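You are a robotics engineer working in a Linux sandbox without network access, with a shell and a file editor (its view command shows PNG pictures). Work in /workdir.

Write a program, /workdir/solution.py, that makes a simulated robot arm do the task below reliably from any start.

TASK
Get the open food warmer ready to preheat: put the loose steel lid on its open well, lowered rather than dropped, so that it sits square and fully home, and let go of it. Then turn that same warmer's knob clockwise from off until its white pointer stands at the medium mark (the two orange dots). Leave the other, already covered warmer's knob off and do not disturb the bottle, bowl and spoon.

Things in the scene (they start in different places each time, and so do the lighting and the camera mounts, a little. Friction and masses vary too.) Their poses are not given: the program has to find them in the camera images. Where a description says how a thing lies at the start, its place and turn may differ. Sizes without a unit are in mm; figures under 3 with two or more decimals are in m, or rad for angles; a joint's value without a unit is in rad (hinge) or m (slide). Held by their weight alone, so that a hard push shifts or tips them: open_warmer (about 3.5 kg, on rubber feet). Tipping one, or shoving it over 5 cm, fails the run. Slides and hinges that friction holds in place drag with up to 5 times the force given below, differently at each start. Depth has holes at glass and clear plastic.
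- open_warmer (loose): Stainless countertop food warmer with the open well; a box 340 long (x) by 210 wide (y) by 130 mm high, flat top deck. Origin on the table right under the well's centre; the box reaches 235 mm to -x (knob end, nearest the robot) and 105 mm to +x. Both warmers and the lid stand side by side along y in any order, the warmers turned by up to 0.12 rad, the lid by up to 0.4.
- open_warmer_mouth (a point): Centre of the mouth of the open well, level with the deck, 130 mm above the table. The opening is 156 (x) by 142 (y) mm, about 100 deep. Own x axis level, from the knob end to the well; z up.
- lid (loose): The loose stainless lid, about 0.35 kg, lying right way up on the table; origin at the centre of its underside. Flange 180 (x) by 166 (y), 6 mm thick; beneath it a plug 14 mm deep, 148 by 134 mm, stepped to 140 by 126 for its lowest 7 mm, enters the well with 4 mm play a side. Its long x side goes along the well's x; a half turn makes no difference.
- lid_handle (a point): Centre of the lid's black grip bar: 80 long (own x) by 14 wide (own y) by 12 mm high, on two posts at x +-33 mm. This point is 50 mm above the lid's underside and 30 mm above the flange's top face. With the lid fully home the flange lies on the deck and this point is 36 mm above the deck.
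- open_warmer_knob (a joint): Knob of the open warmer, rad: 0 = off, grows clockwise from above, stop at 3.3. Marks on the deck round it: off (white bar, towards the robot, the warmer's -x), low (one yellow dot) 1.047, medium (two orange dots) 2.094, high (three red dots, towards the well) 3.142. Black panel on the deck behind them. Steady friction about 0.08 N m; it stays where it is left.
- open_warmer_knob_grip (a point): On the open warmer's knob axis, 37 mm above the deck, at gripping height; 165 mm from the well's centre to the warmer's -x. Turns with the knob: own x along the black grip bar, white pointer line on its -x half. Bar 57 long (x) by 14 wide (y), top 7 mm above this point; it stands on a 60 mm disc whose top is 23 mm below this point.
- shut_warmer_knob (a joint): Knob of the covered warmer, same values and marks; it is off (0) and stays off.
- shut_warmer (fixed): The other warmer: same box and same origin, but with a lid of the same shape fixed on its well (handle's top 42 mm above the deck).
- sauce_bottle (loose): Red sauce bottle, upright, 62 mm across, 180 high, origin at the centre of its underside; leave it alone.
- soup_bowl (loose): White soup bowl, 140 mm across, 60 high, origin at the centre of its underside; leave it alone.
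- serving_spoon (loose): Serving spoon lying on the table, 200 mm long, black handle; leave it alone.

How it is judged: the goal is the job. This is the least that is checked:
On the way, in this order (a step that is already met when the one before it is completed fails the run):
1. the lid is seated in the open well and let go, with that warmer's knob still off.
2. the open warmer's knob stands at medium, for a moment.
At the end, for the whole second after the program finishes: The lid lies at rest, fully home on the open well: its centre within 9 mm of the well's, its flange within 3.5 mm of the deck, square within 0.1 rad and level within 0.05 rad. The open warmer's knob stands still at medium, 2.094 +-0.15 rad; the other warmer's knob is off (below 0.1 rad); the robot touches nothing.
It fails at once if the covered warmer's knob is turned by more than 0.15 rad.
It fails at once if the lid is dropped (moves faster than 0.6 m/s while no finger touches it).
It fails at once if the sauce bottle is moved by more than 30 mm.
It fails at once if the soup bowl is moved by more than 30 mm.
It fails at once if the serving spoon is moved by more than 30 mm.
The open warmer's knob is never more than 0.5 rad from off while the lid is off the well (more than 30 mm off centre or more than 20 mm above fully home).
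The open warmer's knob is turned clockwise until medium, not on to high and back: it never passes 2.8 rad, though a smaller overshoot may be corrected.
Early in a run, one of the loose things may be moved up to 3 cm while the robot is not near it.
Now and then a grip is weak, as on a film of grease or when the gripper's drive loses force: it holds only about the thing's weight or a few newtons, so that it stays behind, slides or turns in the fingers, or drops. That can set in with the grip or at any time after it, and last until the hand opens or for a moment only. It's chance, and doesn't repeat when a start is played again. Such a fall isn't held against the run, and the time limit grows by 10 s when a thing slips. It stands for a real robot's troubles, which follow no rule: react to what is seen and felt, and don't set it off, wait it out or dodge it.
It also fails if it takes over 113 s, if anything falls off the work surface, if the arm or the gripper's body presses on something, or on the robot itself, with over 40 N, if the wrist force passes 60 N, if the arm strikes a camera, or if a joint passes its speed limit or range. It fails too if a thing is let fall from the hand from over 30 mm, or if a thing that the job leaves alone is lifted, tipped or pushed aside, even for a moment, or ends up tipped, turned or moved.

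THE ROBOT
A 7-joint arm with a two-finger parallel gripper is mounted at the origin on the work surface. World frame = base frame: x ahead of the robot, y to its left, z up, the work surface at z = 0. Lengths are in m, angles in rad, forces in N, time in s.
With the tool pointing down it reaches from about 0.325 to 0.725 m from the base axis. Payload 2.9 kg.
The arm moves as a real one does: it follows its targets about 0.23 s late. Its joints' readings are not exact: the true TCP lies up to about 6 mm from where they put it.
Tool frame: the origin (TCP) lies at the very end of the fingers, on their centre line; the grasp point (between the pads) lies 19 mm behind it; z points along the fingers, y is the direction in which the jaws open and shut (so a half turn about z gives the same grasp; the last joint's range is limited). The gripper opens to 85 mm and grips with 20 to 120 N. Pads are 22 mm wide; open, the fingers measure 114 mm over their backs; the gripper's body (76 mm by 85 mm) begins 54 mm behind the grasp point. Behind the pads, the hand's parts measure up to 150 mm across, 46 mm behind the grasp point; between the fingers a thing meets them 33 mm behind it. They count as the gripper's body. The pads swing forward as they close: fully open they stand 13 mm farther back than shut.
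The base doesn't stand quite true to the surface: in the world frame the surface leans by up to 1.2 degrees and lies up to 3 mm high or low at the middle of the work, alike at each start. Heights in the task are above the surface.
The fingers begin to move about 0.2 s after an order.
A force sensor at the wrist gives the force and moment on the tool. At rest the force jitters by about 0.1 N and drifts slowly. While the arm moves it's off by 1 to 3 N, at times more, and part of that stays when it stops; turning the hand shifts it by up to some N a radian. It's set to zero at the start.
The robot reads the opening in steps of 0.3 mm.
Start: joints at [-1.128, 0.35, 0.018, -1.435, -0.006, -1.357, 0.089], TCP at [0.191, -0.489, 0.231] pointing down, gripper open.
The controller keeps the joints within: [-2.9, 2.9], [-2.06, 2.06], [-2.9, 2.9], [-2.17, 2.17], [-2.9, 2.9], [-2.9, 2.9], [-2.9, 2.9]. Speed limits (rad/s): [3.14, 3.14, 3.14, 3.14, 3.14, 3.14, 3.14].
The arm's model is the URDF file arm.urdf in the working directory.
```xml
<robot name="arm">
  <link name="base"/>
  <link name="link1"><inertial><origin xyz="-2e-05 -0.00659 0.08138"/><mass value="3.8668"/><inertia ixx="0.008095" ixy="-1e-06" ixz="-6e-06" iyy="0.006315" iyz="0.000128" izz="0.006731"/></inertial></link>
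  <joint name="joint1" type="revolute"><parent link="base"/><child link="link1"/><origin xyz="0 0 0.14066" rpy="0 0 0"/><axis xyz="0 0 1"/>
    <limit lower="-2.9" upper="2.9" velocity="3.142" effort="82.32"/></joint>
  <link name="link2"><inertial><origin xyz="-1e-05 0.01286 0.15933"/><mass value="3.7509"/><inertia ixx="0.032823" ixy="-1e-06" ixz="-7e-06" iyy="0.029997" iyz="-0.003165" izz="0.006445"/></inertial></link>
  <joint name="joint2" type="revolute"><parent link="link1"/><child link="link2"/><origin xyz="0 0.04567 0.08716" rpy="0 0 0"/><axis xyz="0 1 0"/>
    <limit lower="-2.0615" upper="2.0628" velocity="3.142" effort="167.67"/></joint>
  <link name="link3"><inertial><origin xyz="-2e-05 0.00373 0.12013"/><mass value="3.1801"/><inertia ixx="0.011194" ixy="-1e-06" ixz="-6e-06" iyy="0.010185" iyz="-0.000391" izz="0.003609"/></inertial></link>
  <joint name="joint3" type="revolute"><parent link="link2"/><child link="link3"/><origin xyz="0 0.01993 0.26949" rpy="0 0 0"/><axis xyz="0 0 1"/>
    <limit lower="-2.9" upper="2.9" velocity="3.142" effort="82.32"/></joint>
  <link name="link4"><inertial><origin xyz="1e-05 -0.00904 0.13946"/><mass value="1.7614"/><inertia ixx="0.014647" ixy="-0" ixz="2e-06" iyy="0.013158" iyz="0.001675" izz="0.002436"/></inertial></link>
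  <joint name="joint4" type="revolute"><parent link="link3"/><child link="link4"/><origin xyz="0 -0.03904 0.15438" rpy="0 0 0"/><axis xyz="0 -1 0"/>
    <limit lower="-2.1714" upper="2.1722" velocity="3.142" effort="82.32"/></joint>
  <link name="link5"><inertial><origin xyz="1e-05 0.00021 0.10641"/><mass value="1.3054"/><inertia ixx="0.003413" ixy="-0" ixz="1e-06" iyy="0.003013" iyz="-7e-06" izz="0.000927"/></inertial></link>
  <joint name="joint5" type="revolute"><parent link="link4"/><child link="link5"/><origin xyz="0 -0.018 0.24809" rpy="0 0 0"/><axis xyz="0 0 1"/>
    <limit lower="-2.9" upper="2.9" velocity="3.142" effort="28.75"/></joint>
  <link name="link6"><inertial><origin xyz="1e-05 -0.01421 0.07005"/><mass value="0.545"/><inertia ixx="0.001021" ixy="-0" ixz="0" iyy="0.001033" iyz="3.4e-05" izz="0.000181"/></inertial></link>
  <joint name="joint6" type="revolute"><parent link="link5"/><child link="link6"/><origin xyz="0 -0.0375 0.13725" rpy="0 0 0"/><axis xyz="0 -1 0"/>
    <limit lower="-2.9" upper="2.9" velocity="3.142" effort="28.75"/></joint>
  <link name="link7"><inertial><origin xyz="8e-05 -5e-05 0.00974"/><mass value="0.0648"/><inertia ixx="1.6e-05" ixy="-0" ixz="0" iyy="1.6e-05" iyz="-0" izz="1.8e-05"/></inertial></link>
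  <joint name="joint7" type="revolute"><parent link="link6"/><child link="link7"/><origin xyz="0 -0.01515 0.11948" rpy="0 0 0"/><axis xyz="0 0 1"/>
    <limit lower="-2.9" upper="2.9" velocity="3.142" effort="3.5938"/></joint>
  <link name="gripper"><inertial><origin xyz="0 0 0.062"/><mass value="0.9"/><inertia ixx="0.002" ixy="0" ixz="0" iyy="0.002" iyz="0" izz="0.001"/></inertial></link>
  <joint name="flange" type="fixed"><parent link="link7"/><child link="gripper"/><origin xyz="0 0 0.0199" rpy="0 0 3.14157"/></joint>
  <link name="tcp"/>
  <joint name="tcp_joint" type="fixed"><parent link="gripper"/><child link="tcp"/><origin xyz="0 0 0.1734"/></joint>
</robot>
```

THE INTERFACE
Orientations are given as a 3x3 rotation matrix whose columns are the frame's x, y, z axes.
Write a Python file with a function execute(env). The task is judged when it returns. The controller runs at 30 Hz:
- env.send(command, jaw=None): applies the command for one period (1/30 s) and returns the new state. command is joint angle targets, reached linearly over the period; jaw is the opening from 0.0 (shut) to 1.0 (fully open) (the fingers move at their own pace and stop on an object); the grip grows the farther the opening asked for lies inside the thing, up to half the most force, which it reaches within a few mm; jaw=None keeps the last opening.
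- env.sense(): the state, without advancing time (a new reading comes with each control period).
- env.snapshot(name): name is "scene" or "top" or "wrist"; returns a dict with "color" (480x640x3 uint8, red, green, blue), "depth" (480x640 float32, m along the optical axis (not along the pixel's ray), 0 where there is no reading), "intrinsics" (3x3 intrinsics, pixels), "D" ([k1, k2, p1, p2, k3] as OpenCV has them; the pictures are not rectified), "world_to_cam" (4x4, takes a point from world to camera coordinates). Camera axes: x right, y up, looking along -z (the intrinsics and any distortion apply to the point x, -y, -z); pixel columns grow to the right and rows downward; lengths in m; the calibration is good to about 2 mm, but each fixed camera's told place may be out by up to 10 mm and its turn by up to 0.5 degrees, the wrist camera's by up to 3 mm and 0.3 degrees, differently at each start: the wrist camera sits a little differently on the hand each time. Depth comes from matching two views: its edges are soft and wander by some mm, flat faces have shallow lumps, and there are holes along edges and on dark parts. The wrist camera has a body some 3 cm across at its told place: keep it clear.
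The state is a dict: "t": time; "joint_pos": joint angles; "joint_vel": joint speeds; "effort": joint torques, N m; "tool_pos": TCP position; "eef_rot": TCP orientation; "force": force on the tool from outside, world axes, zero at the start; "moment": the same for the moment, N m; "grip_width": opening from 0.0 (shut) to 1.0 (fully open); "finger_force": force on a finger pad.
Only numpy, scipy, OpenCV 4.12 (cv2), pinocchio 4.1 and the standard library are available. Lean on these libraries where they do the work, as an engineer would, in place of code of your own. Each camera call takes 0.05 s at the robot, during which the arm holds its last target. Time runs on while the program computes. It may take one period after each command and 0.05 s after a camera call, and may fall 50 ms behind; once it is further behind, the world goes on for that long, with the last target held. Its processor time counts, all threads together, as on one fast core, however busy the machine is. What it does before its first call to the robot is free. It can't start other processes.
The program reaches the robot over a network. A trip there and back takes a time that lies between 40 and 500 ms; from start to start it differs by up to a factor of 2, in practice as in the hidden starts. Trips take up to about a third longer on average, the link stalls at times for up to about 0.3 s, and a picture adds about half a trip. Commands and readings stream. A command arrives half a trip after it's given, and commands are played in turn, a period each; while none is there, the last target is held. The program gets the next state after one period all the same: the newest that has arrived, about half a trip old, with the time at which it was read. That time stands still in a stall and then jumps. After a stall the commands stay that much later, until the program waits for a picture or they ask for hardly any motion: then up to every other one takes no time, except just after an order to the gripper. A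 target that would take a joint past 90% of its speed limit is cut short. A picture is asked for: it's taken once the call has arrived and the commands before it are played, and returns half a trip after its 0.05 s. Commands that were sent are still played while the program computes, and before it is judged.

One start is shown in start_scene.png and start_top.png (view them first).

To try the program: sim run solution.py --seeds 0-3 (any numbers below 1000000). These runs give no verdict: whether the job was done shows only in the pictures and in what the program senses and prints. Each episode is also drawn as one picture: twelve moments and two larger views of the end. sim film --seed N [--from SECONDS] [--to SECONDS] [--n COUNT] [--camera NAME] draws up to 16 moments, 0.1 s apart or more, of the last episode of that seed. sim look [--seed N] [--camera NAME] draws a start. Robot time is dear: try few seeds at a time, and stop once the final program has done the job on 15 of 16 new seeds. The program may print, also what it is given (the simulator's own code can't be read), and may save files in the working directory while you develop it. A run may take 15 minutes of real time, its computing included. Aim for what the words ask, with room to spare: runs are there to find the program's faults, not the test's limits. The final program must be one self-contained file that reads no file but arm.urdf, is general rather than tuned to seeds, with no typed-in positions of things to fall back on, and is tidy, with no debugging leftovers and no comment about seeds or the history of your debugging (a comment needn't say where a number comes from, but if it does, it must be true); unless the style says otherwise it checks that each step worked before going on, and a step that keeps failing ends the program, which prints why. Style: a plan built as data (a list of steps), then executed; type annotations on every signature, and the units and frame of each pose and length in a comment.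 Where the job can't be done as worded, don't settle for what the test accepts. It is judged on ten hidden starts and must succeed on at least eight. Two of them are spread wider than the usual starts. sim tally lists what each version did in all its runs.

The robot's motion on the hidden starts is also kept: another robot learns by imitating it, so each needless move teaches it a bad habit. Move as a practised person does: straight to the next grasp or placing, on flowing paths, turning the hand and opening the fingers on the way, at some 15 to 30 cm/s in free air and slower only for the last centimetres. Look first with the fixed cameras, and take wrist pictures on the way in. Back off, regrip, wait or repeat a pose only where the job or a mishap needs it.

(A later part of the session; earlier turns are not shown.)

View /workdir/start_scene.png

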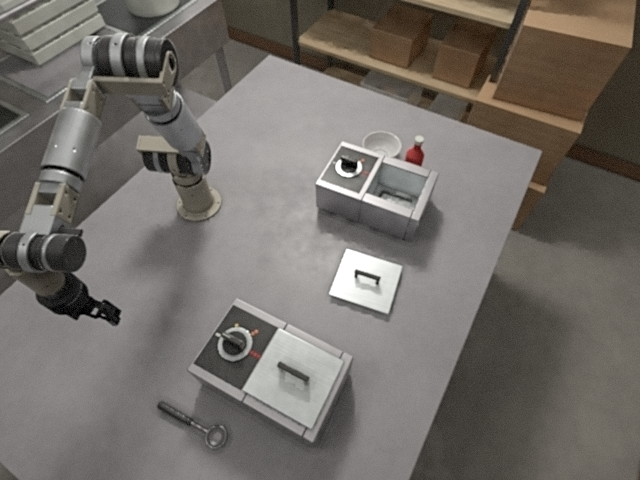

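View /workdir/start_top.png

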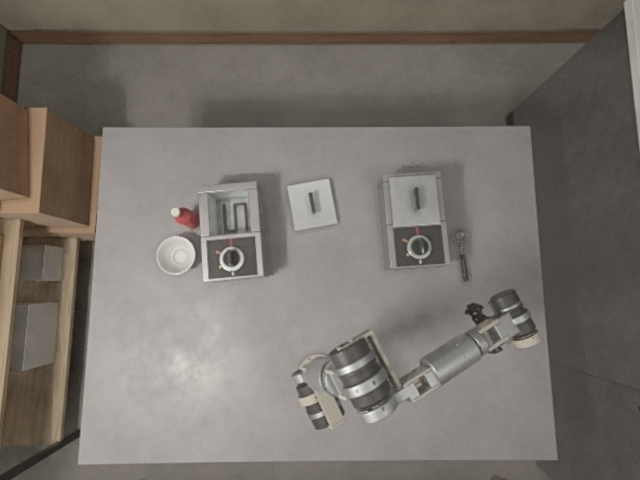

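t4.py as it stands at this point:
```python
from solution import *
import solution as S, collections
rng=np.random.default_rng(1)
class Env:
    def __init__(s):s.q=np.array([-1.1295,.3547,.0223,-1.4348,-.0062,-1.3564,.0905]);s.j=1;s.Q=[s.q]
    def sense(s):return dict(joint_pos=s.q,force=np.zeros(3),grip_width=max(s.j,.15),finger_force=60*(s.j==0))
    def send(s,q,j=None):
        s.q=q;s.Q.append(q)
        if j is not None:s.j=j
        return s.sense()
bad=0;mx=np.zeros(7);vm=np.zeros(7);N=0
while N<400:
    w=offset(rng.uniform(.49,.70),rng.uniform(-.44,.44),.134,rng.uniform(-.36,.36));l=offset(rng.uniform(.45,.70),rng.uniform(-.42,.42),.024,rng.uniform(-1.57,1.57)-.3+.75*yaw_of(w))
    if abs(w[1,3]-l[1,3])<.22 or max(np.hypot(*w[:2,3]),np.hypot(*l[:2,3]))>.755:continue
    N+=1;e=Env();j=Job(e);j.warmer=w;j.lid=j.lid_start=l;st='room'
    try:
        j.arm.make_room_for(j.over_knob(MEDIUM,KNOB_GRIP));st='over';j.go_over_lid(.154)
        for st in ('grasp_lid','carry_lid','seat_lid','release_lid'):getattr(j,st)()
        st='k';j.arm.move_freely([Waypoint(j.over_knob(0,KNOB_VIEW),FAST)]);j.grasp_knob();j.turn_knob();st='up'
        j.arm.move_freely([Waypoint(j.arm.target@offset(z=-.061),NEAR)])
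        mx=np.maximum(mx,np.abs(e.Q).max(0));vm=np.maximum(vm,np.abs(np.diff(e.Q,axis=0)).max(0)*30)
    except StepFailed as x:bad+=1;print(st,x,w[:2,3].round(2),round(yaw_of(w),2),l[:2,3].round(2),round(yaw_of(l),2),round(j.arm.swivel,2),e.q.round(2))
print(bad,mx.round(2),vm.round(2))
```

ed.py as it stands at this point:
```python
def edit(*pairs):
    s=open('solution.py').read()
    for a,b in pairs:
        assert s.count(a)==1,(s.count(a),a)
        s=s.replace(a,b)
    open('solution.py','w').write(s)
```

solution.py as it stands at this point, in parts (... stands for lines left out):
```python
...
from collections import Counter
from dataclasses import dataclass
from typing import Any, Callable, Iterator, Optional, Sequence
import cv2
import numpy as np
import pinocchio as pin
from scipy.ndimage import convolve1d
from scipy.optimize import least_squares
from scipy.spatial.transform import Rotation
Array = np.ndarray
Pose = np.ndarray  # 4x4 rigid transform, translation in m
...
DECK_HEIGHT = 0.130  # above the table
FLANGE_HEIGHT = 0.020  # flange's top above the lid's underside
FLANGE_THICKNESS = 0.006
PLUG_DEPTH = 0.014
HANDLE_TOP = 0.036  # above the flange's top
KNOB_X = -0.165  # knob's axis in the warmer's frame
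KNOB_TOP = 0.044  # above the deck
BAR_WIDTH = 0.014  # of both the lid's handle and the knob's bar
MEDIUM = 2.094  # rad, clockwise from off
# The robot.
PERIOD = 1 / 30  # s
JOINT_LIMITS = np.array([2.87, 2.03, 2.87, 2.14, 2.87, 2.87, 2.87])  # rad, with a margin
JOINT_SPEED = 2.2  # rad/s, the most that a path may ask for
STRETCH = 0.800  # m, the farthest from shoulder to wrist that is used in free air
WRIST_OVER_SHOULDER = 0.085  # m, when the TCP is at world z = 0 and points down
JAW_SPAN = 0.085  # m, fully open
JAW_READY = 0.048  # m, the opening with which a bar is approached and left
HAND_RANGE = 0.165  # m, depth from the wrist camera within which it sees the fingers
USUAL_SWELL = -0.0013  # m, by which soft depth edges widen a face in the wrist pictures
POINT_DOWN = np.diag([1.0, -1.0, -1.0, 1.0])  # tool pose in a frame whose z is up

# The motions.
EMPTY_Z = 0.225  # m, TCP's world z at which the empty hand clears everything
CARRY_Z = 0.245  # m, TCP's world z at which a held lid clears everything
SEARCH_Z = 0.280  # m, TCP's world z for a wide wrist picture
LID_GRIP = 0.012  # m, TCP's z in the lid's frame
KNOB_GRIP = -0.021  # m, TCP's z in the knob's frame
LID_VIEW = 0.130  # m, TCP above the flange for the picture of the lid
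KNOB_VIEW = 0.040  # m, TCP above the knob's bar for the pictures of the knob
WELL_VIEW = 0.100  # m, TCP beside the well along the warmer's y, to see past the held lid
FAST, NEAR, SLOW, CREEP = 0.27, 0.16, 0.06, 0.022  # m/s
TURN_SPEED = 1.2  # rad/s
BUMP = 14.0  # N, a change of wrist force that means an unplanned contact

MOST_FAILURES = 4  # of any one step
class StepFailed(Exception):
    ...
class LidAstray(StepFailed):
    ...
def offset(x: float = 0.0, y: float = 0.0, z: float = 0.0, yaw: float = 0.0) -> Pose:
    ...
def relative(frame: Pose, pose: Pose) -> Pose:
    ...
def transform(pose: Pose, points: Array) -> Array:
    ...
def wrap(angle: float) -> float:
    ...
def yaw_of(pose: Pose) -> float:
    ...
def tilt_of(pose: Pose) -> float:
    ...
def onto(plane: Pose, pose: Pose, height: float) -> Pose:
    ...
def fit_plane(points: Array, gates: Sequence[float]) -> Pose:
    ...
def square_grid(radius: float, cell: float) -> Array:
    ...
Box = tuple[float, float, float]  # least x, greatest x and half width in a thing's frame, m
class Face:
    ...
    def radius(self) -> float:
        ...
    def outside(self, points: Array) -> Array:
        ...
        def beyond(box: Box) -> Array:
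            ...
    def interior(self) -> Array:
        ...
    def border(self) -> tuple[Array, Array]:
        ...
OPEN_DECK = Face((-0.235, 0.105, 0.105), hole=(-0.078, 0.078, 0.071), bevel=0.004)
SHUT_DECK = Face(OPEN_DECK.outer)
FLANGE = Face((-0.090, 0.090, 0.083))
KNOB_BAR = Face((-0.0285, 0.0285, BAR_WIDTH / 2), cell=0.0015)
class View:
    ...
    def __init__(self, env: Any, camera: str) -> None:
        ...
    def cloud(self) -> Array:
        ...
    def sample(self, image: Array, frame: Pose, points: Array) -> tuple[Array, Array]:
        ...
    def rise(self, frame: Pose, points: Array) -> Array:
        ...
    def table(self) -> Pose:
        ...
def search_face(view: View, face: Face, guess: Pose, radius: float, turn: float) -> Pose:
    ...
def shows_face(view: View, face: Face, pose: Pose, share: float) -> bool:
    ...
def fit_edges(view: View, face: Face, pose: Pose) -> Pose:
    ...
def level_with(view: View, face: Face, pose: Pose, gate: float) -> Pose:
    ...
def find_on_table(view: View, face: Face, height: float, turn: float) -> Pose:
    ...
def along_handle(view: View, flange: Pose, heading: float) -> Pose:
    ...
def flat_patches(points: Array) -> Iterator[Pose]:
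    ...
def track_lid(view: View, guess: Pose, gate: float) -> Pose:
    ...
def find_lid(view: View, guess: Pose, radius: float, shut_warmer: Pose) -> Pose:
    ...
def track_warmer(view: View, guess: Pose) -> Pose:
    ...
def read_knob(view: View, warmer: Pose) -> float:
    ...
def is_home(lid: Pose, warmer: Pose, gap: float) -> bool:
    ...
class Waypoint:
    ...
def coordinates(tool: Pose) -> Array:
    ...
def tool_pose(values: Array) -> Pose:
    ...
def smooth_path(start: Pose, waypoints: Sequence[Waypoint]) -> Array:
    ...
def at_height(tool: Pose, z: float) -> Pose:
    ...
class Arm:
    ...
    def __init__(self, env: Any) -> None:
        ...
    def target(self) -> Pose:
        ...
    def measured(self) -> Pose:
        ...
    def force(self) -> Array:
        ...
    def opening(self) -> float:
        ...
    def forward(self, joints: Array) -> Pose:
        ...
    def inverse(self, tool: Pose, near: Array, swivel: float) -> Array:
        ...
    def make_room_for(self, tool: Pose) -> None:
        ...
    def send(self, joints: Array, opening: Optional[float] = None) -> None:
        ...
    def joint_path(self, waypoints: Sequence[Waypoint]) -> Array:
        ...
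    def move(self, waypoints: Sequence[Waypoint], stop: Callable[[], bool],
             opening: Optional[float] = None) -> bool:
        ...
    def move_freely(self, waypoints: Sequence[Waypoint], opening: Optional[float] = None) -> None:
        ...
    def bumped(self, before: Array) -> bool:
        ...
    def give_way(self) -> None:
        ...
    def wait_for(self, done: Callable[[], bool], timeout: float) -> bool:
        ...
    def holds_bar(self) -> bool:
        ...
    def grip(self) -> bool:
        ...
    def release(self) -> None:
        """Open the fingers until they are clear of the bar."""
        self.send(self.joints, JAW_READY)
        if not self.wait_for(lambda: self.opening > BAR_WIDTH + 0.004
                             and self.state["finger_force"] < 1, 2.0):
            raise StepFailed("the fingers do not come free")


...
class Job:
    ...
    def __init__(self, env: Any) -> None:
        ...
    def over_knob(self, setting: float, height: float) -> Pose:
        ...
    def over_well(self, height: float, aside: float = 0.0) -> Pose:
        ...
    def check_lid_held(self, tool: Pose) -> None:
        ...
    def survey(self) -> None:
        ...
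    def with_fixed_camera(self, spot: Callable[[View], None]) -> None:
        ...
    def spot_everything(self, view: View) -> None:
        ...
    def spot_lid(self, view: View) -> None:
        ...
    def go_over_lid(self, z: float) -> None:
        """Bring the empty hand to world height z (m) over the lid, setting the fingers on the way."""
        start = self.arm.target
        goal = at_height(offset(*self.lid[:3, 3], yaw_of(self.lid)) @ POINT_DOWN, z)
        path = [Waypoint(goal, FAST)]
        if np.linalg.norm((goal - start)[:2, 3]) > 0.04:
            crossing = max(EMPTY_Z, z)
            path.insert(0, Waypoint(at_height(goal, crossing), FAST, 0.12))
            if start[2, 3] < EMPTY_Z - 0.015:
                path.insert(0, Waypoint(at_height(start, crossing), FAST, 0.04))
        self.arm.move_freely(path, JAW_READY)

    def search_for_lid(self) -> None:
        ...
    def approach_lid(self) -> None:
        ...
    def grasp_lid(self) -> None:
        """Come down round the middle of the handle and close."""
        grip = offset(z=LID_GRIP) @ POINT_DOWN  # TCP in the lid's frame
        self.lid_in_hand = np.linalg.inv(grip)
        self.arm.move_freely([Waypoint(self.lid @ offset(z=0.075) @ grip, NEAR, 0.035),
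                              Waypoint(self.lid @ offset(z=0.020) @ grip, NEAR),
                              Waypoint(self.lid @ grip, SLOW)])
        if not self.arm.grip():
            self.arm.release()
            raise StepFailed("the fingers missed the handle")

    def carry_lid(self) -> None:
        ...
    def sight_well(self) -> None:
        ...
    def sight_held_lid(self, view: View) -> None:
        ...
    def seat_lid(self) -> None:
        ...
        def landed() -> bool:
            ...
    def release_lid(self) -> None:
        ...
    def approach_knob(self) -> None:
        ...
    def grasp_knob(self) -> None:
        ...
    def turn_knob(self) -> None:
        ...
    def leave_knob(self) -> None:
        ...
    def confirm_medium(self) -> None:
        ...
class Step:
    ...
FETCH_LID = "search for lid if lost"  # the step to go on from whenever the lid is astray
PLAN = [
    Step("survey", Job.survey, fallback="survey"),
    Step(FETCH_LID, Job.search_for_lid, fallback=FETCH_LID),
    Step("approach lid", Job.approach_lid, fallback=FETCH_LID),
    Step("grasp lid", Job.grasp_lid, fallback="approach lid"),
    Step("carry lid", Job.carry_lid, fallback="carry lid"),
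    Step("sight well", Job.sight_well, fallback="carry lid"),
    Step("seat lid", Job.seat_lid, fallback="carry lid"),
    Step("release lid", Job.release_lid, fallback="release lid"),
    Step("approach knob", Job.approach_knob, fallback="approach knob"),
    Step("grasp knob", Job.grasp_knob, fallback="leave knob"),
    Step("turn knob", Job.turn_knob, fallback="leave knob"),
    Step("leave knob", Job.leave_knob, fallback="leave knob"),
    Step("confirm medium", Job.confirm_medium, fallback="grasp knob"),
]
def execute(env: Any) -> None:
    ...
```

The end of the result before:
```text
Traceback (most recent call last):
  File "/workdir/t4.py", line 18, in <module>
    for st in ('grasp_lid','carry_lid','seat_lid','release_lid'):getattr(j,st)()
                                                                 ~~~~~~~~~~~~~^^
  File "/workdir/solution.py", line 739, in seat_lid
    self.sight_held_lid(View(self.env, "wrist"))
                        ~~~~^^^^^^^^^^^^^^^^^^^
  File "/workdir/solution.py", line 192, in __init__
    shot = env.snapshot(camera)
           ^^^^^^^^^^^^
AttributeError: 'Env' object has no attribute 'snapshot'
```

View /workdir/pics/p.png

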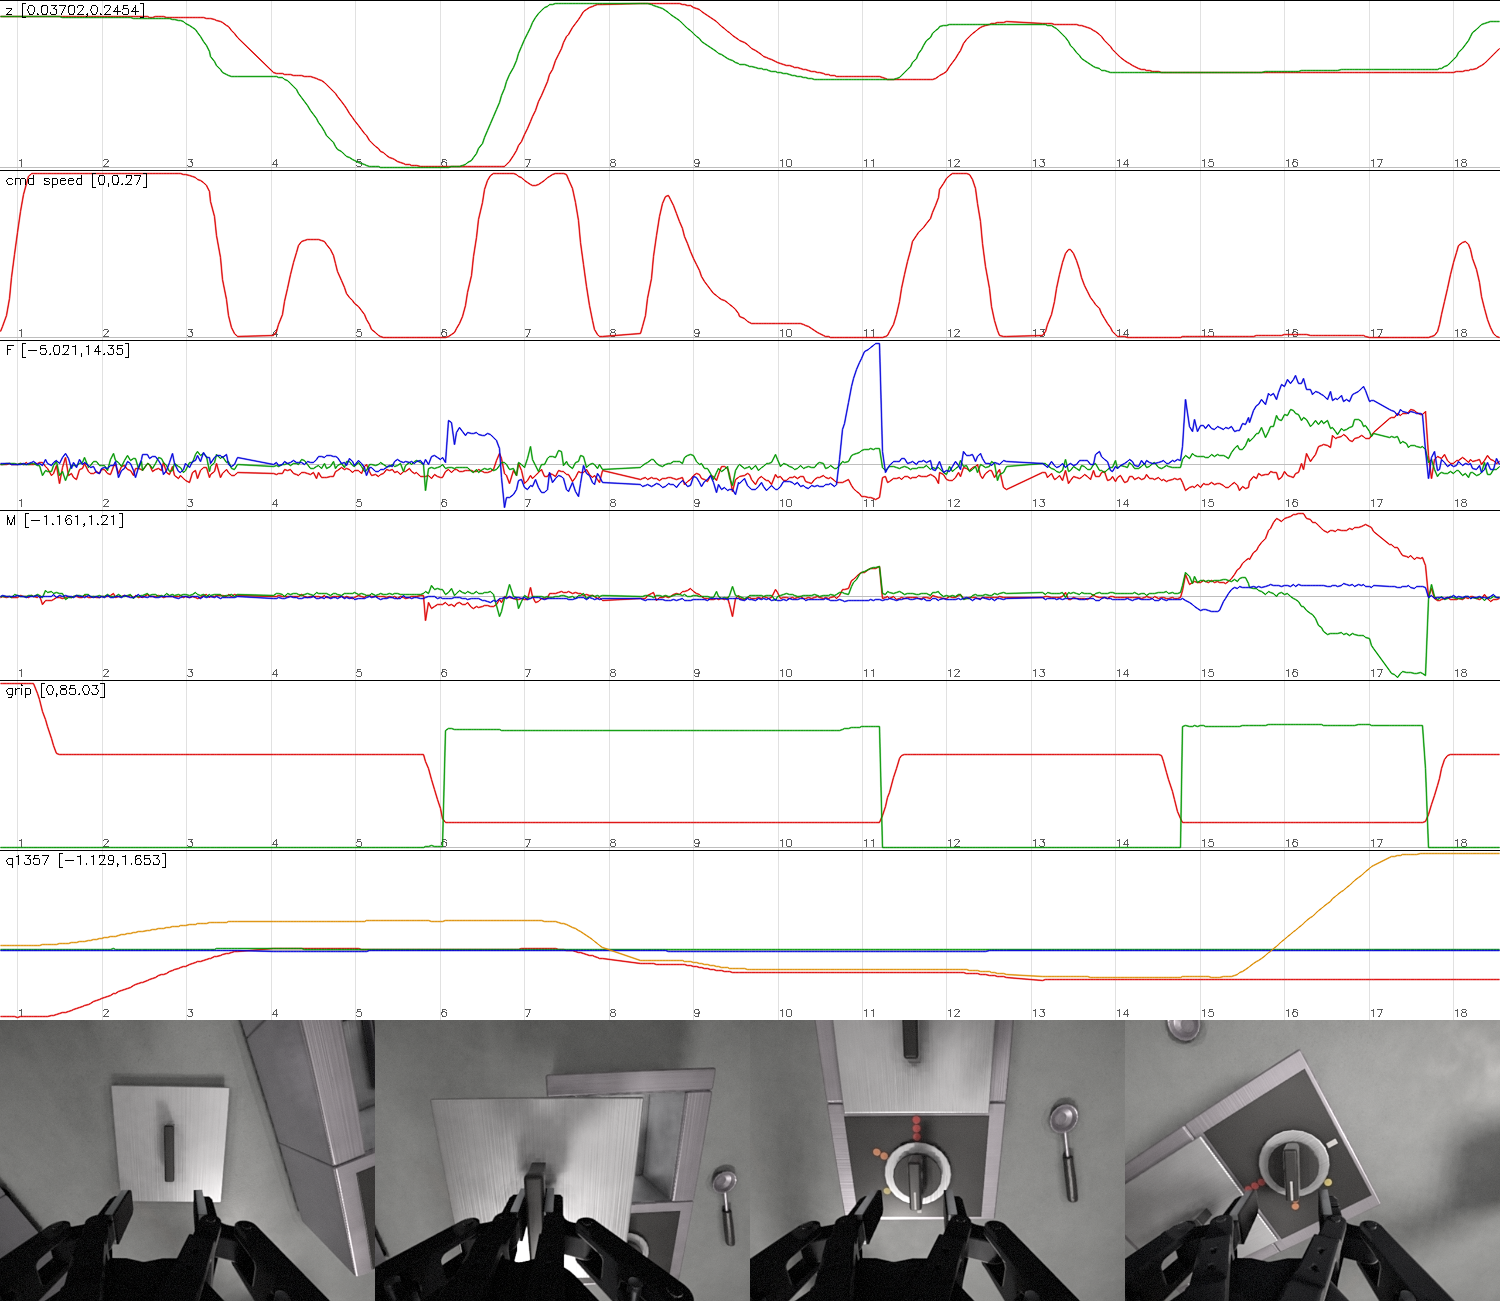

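```bash
cd /workdir; sim film --seed 6 --from 3.2 --to 5.4 --n 12 --camera wrist; sed -i 's/^rng=/S.is_home=lambda *a:True\nrng=/' t4.py; python3 t4.py
```

```text
picture: /workdir/pics/part_0_6.png
0 [1.53 1.48 1.63 2.08 1.49 1.88 2.81] [1.45 0.94 1.15 1.37 1.01 0.72 1.71]
```

View /workdir/pics/part_0_6.png

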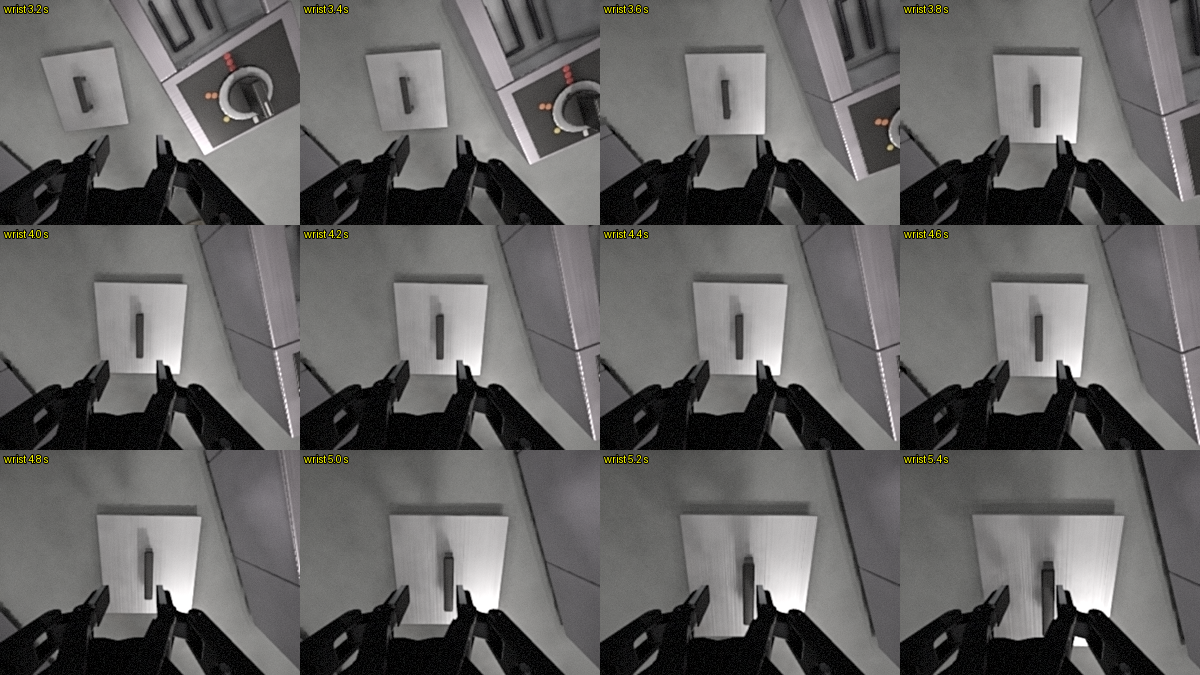

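```bash
cd /workdir; python3 - <<'E'
from ed import edit
edit(('LID_VIEW = 0.130','LID_VIEW = 0.075'),
('''JAW_READY = 0.048  # m, the opening with which a bar is approached and left
''','''JAW_WIDE = 0.080  # m, for the lid's handle, which may be shifted at the last moment
JAW_CLEAR = 0.048  # m, for letting go, and for the knob's bar
'''),('move_freely(path, JAW_READY)','move_freely(path, JAW_WIDE)'),('self.joints, JAW_READY','self.joints, JAW_CLEAR'),
('offset(z=0.075) @ grip, NEAR, 0.035','offset(z=0.050) @ grip, NEAR, 0.025'))
E
cat > drop.py <<'E'
_n=[0]
def _carry(job,act):
    if getattr(job,'dropped',0): return act(job)
    job.dropped=1;arm=job.arm;send=arm.send;st={'k':None};y0=arm.target[1,3];y1=job.warmer[1,3]
    mode=MODES[int(abs(job.warmer[1,3])*1e4)%len(MODES)];print('mode',mode)
    def s(j,o=None):
        T=arm.target
        if st['k'] is None and {'lift':T[2,3]>.12,'mid':abs(T[1,3]-y0)>.3*abs(y1-y0),'end':abs(T[1,3]-y1)<.17}[mode]:st['k']=0;o=.022
        elif st['k'] is not None:
            st['k']+=1
            if st['k']==6:o=0.;arm.send=send
        send(j,o)
    arm.send=s;act(job)
HOOK['carry lid']=_carry
E
for m in "lift 10" "mid 11" "mid 4" "end 12"; do set -- $m; (cat solution.py tail.py drop.py; echo "MODES=['$1']") > devd.py; sim run devd.py --seeds $2 | grep -v "confirm\|knob  "; done
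```

```text
seed 10: ran (29.22 s, 0.07 s of it while the program computed)
  peaks (forces smoothed over 0.04 s; joint_speed as a share of its limit): {'wrist_N': 13.54, 'joint_speed': 0.39}
  printed:
      0.8 survey         F= 0.1 w=85.0 ff=0 k=0.000 [ 0.5807 -0.1671  0.1293 -0.0999  0.0166] [ 0.6301  0.3496  0.0272 -0.0981  0.0166]
      0.8 search for lid if lost F= 0.1 w=85.0 ff=0 k=0.000
      5.5 approach lid   F= 2.5 w=80.0 ff=0 k=0.000 [ 0.6287  0.3488  0.026  -0.1367  0.0117]
      7.5 grasp lid      F= 2.9 w=12.8 ff=62 k=0.000
    mode lift
      9.0 carry lid      F= 6.3 w= 0.0 ff=0 k=0.000
    'carry lid' failed: the lid slipped out of the fingers; going on from 'search for lid if lost'.
     10.3 search for lid if lost F= 4.9 w=51.7 ff=0 k=0.000
     11.8 approach lid   F= 3.0 w=80.0 ff=0 k=0.000 [ 0.6219  0.352   0.026  -0.1381  0.0124]
     13.8 grasp lid      F=10.7 w=13.5 ff=21 k=0.000
     16.5 carry lid      F= 5.7 w=12.8 ff=60 k=0.000
     17.0 sight well     F= 3.8 w=12.8 ff=60 k=0.000 [ 0.5691 -0.1657  0.1311 -0.0828  0.0086] [ 0.0001 -0.0026  0.012  -0.0005  3.1386]
          home? [ 0.     -0.0001 -0.0002  0.0001  0.0004]
     19.5 seat lid       F= 4.5 w=12.8 ff=61 k=0.000
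     20.0 release lid    F=13.4 w=21.1 ff=0 k=0.000
          home? [ 0.0013 -0.0015 -0.0008  0.0055  0.0016]
    Done: the lid is home and the knob stands at 2.08 rad.
    id 89988117
seed 10 drawn, picture: /workdir/pics/film_21_10.png
1 run
seed 11: ran (26.16 s, 0.08 s of it while the program computed)
  peaks (forces smoothed over 0.04 s; joint_speed as a share of its limit): {'wrist_N': 16.77, 'joint_speed': 0.39}
  printed:
      0.7 survey         F= 0.2 w=85.0 ff=0 k=0.000 [ 0.551   0.2739  0.1268 -0.0999  0.0114] [ 0.5851 -0.0451  0.0139  0.4418  0.0114]
      0.7 search for lid if lost F= 0.2 w=85.0 ff=0 k=0.000
      4.0 approach lid   F= 3.0 w=80.0 ff=0 k=0.000 [ 0.5981 -0.07    0.0226  0.4437  0.0045]
      5.9 grasp lid      F=10.6 w=13.5 ff=21 k=0.000
    mode mid
      8.2 carry lid      F= 6.1 w= 0.0 ff=0 k=0.000
    'carry lid' failed: the lid slipped out of the fingers; going on from 'search for lid if lost'.
      9.1 search for lid if lost F= 1.3 w=26.8 ff=0 k=0.000
     10.7 approach lid   F= 2.4 w=80.0 ff=0 k=0.000 [ 0.5567  0.0767  0.0236 -0.1614  0.0046]
     12.6 grasp lid      F= 6.4 w=13.5 ff=20 k=0.000
     14.2 carry lid      F= 5.6 w=12.8 ff=60 k=0.000
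     14.6 sight well     F= 3.4 w=12.8 ff=60 k=0.000 [ 0.5616  0.2689  0.1355 -0.111   0.0058] [ 0.0006  0.0001  0.012  -0.0005  3.1404]
          home? [0.     0.     0.0008 0.     0.0004]
     16.9 seat lid       F= 5.1 w=12.8 ff=61 k=0.000
     17.4 release lid    F=17.0 w=21.1 ff=0 k=0.000
          home? [-0.0014 -0.0006 -0.0009  0.001   0.0011]
    Done: the lid is home and the knob stands at 2.06 rad.
    id 106262209
seed 11 drawn, picture: /workdir/pics/film_22_11.png
1 run
seed 4: stopped at 16.07 s: the force at the wrist passed 60 N (16.07 s, 0.42 s of it while the program computed)
  peaks (forces smoothed over 0.04 s; joint_speed as a share of its limit): {'wrist_N': 60.71, 'joint_speed': 0.29}
  printed:
      0.7 survey         F= 0.0 w=85.0 ff=0 k=0.000 [ 0.5857  0.2588  0.1247 -0.0999  0.0114] [ 0.5651 -0.3601  0.0087 -0.049   0.0114]
      0.7 search for lid if lost F= 0.0 w=85.0 ff=0 k=0.000
      3.3 approach lid   F= 3.1 w=80.0 ff=0 k=0.000 [ 0.5703 -0.3614  0.0191 -0.07    0.0058]
      5.2 grasp lid      F= 8.8 w=13.5 ff=21 k=0.000
    mode mid
      7.8 carry lid      F= 6.5 w= 0.0 ff=0 k=0.000
    'carry lid' failed: the lid slipped out of the fingers; going on from 'search for lid if lost'.
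      9.8 search for lid if lost F= 2.8 w=57.7 ff=0 k=0.000
    'search for lid if lost' failed: no face of the expected outline 0.020 m above the table; going on from 'search for lid if lost'.
     11.4 search for lid if lost F= 1.9 w=80.0 ff=0 k=0.000
    'search for lid if lost' failed: no face of the expected outline 0.020 m above the table; going on from 'search for lid if lost'.
     12.2 search for lid if lost F= 1.4 w=80.0 ff=0 k=0.000
     13.4 approach lid   F= 3.4 w=80.0 ff=0 k=0.000 [ 0.4738 -0.0137  0.132   0.1055  0.0091]
     15.3 grasp lid      F=28.9 w=13.0 ff=69 k=0.000
    id 101428870
seed 4 drawn, picture: /workdir/pics/film_23_4.png
1 run
seed 12: ran (19.21 s, 0.73 s of it while the program computed)
  peaks (forces smoothed over 0.04 s; joint_speed as a share of its limit): {'wrist_N': 6.72, 'joint_speed': 0.24}
  printed:
      0.7 survey         F= 0.2 w=85.0 ff=0 k=0.000 [ 0.6149 -0.3118  0.1226 -0.1     0.0142] [0.525  0.3597 0.022  0.2945 0.0142]
      0.7 search for lid if lost F= 0.2 w=85.0 ff=0 k=0.000
      5.2 approach lid   F= 2.4 w=80.0 ff=0 k=0.000 [0.5413 0.3604 0.0295 0.3082 0.0105]
      7.1 grasp lid      F= 3.5 w=12.5 ff=61 k=0.000
    mode end
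     10.4 carry lid      F= 7.1 w=17.3 ff=0 k=0.000
     10.8 sight well     F= 0.9 w= 0.0 ff=0 k=0.000 [ 0.6149 -0.3118  0.1226 -0.1     0.0142] [ 0.     -0.      0.012  -0.      3.1416]
    'sight well' failed: the lid slipped out of the fingers; going on from 'search for lid if lost'.
     12.6 search for lid if lost F= 1.1 w=18.3 ff=0 k=0.000
    'search for lid if lost' failed: the lid's handle is not seen; going on from 'search for lid if lost'.
     14.3 search for lid if lost F= 0.6 w=80.0 ff=0 k=0.000
    'search for lid if lost' failed: the lid's handle is not seen; going on from 'search for lid if lost'.
     16.0 search for lid if lost F= 0.5 w=80.0 ff=0 k=0.000
    'search for lid if lost' failed: the lid's handle is not seen; going on from 'search for lid if lost'.
     17.7 search for lid if lost F= 0.4 w=80.0 ff=0 k=0.000
    Giving up: 'search for lid if lost' keeps failing: the lid's handle is not seen.
    id 98573925
seed 12 drawn, picture: /workdir/pics/film_24_12.png
1 run
```

```bash
cd /workdir; cp data/r_101428870.pkl data/d_4.pkl; cp data/r_98573925.pkl data/d_12.pkl; cp data/r_106262209.pkl data/d_11.pkl; python3 - <<'E'
import pickle,cv2,numpy as np
o=[]
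for k in (4,12):
    r=pickle.load(open(f'data/d_{k}.pkl','rb'));S=r['shots'];print([(s[0],s[1]) for s in S]);i=[n for n,s in enumerate(S) if s[0].startswith('search')][0]
    o.append(np.hstack([s[2]['color'][...,::-1] for s in S[i:i+3]]))
cv2.imwrite('pics/p.png',np.vstack(o))
E
```

View /workdir/pics/p.png

View /workdir/pics/film_23_4.png

```text
[('survey', 'wrist'), ('survey', 'top'), ('approach lid', 'wrist'), ('search for lid if lost', 'wrist'), ('search for lid if lost', 'top'), ('search for lid if lost', 'scene'), ('search for lid if lost', 'wrist'), ('search for lid if lost', 'top'), ('search for lid if lost', 'scene'), ('search for lid if lost', 'wrist'), ('approach lid', 'wrist')]
[('survey', 'wrist'), ('survey', 'top'), ('approach lid', 'wrist'), ('sight well', 'wrist'), ('search for lid if lost', 'wrist'), ('search for lid if lost', 'top'), ('search for lid if lost', 'scene'), ('search for lid if lost', 'wrist'), ('search for lid if lost', 'top'), ('search for lid if lost', 'scene'), ('search for lid if lost', 'wrist'), ('search for lid if lost', 'top'), ('search for lid if lost', 'scene'), ('search for lid if lost', 'wrist'), ('search for lid if lost', 'top'), ('search for lid if lost', 'scene')]
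```

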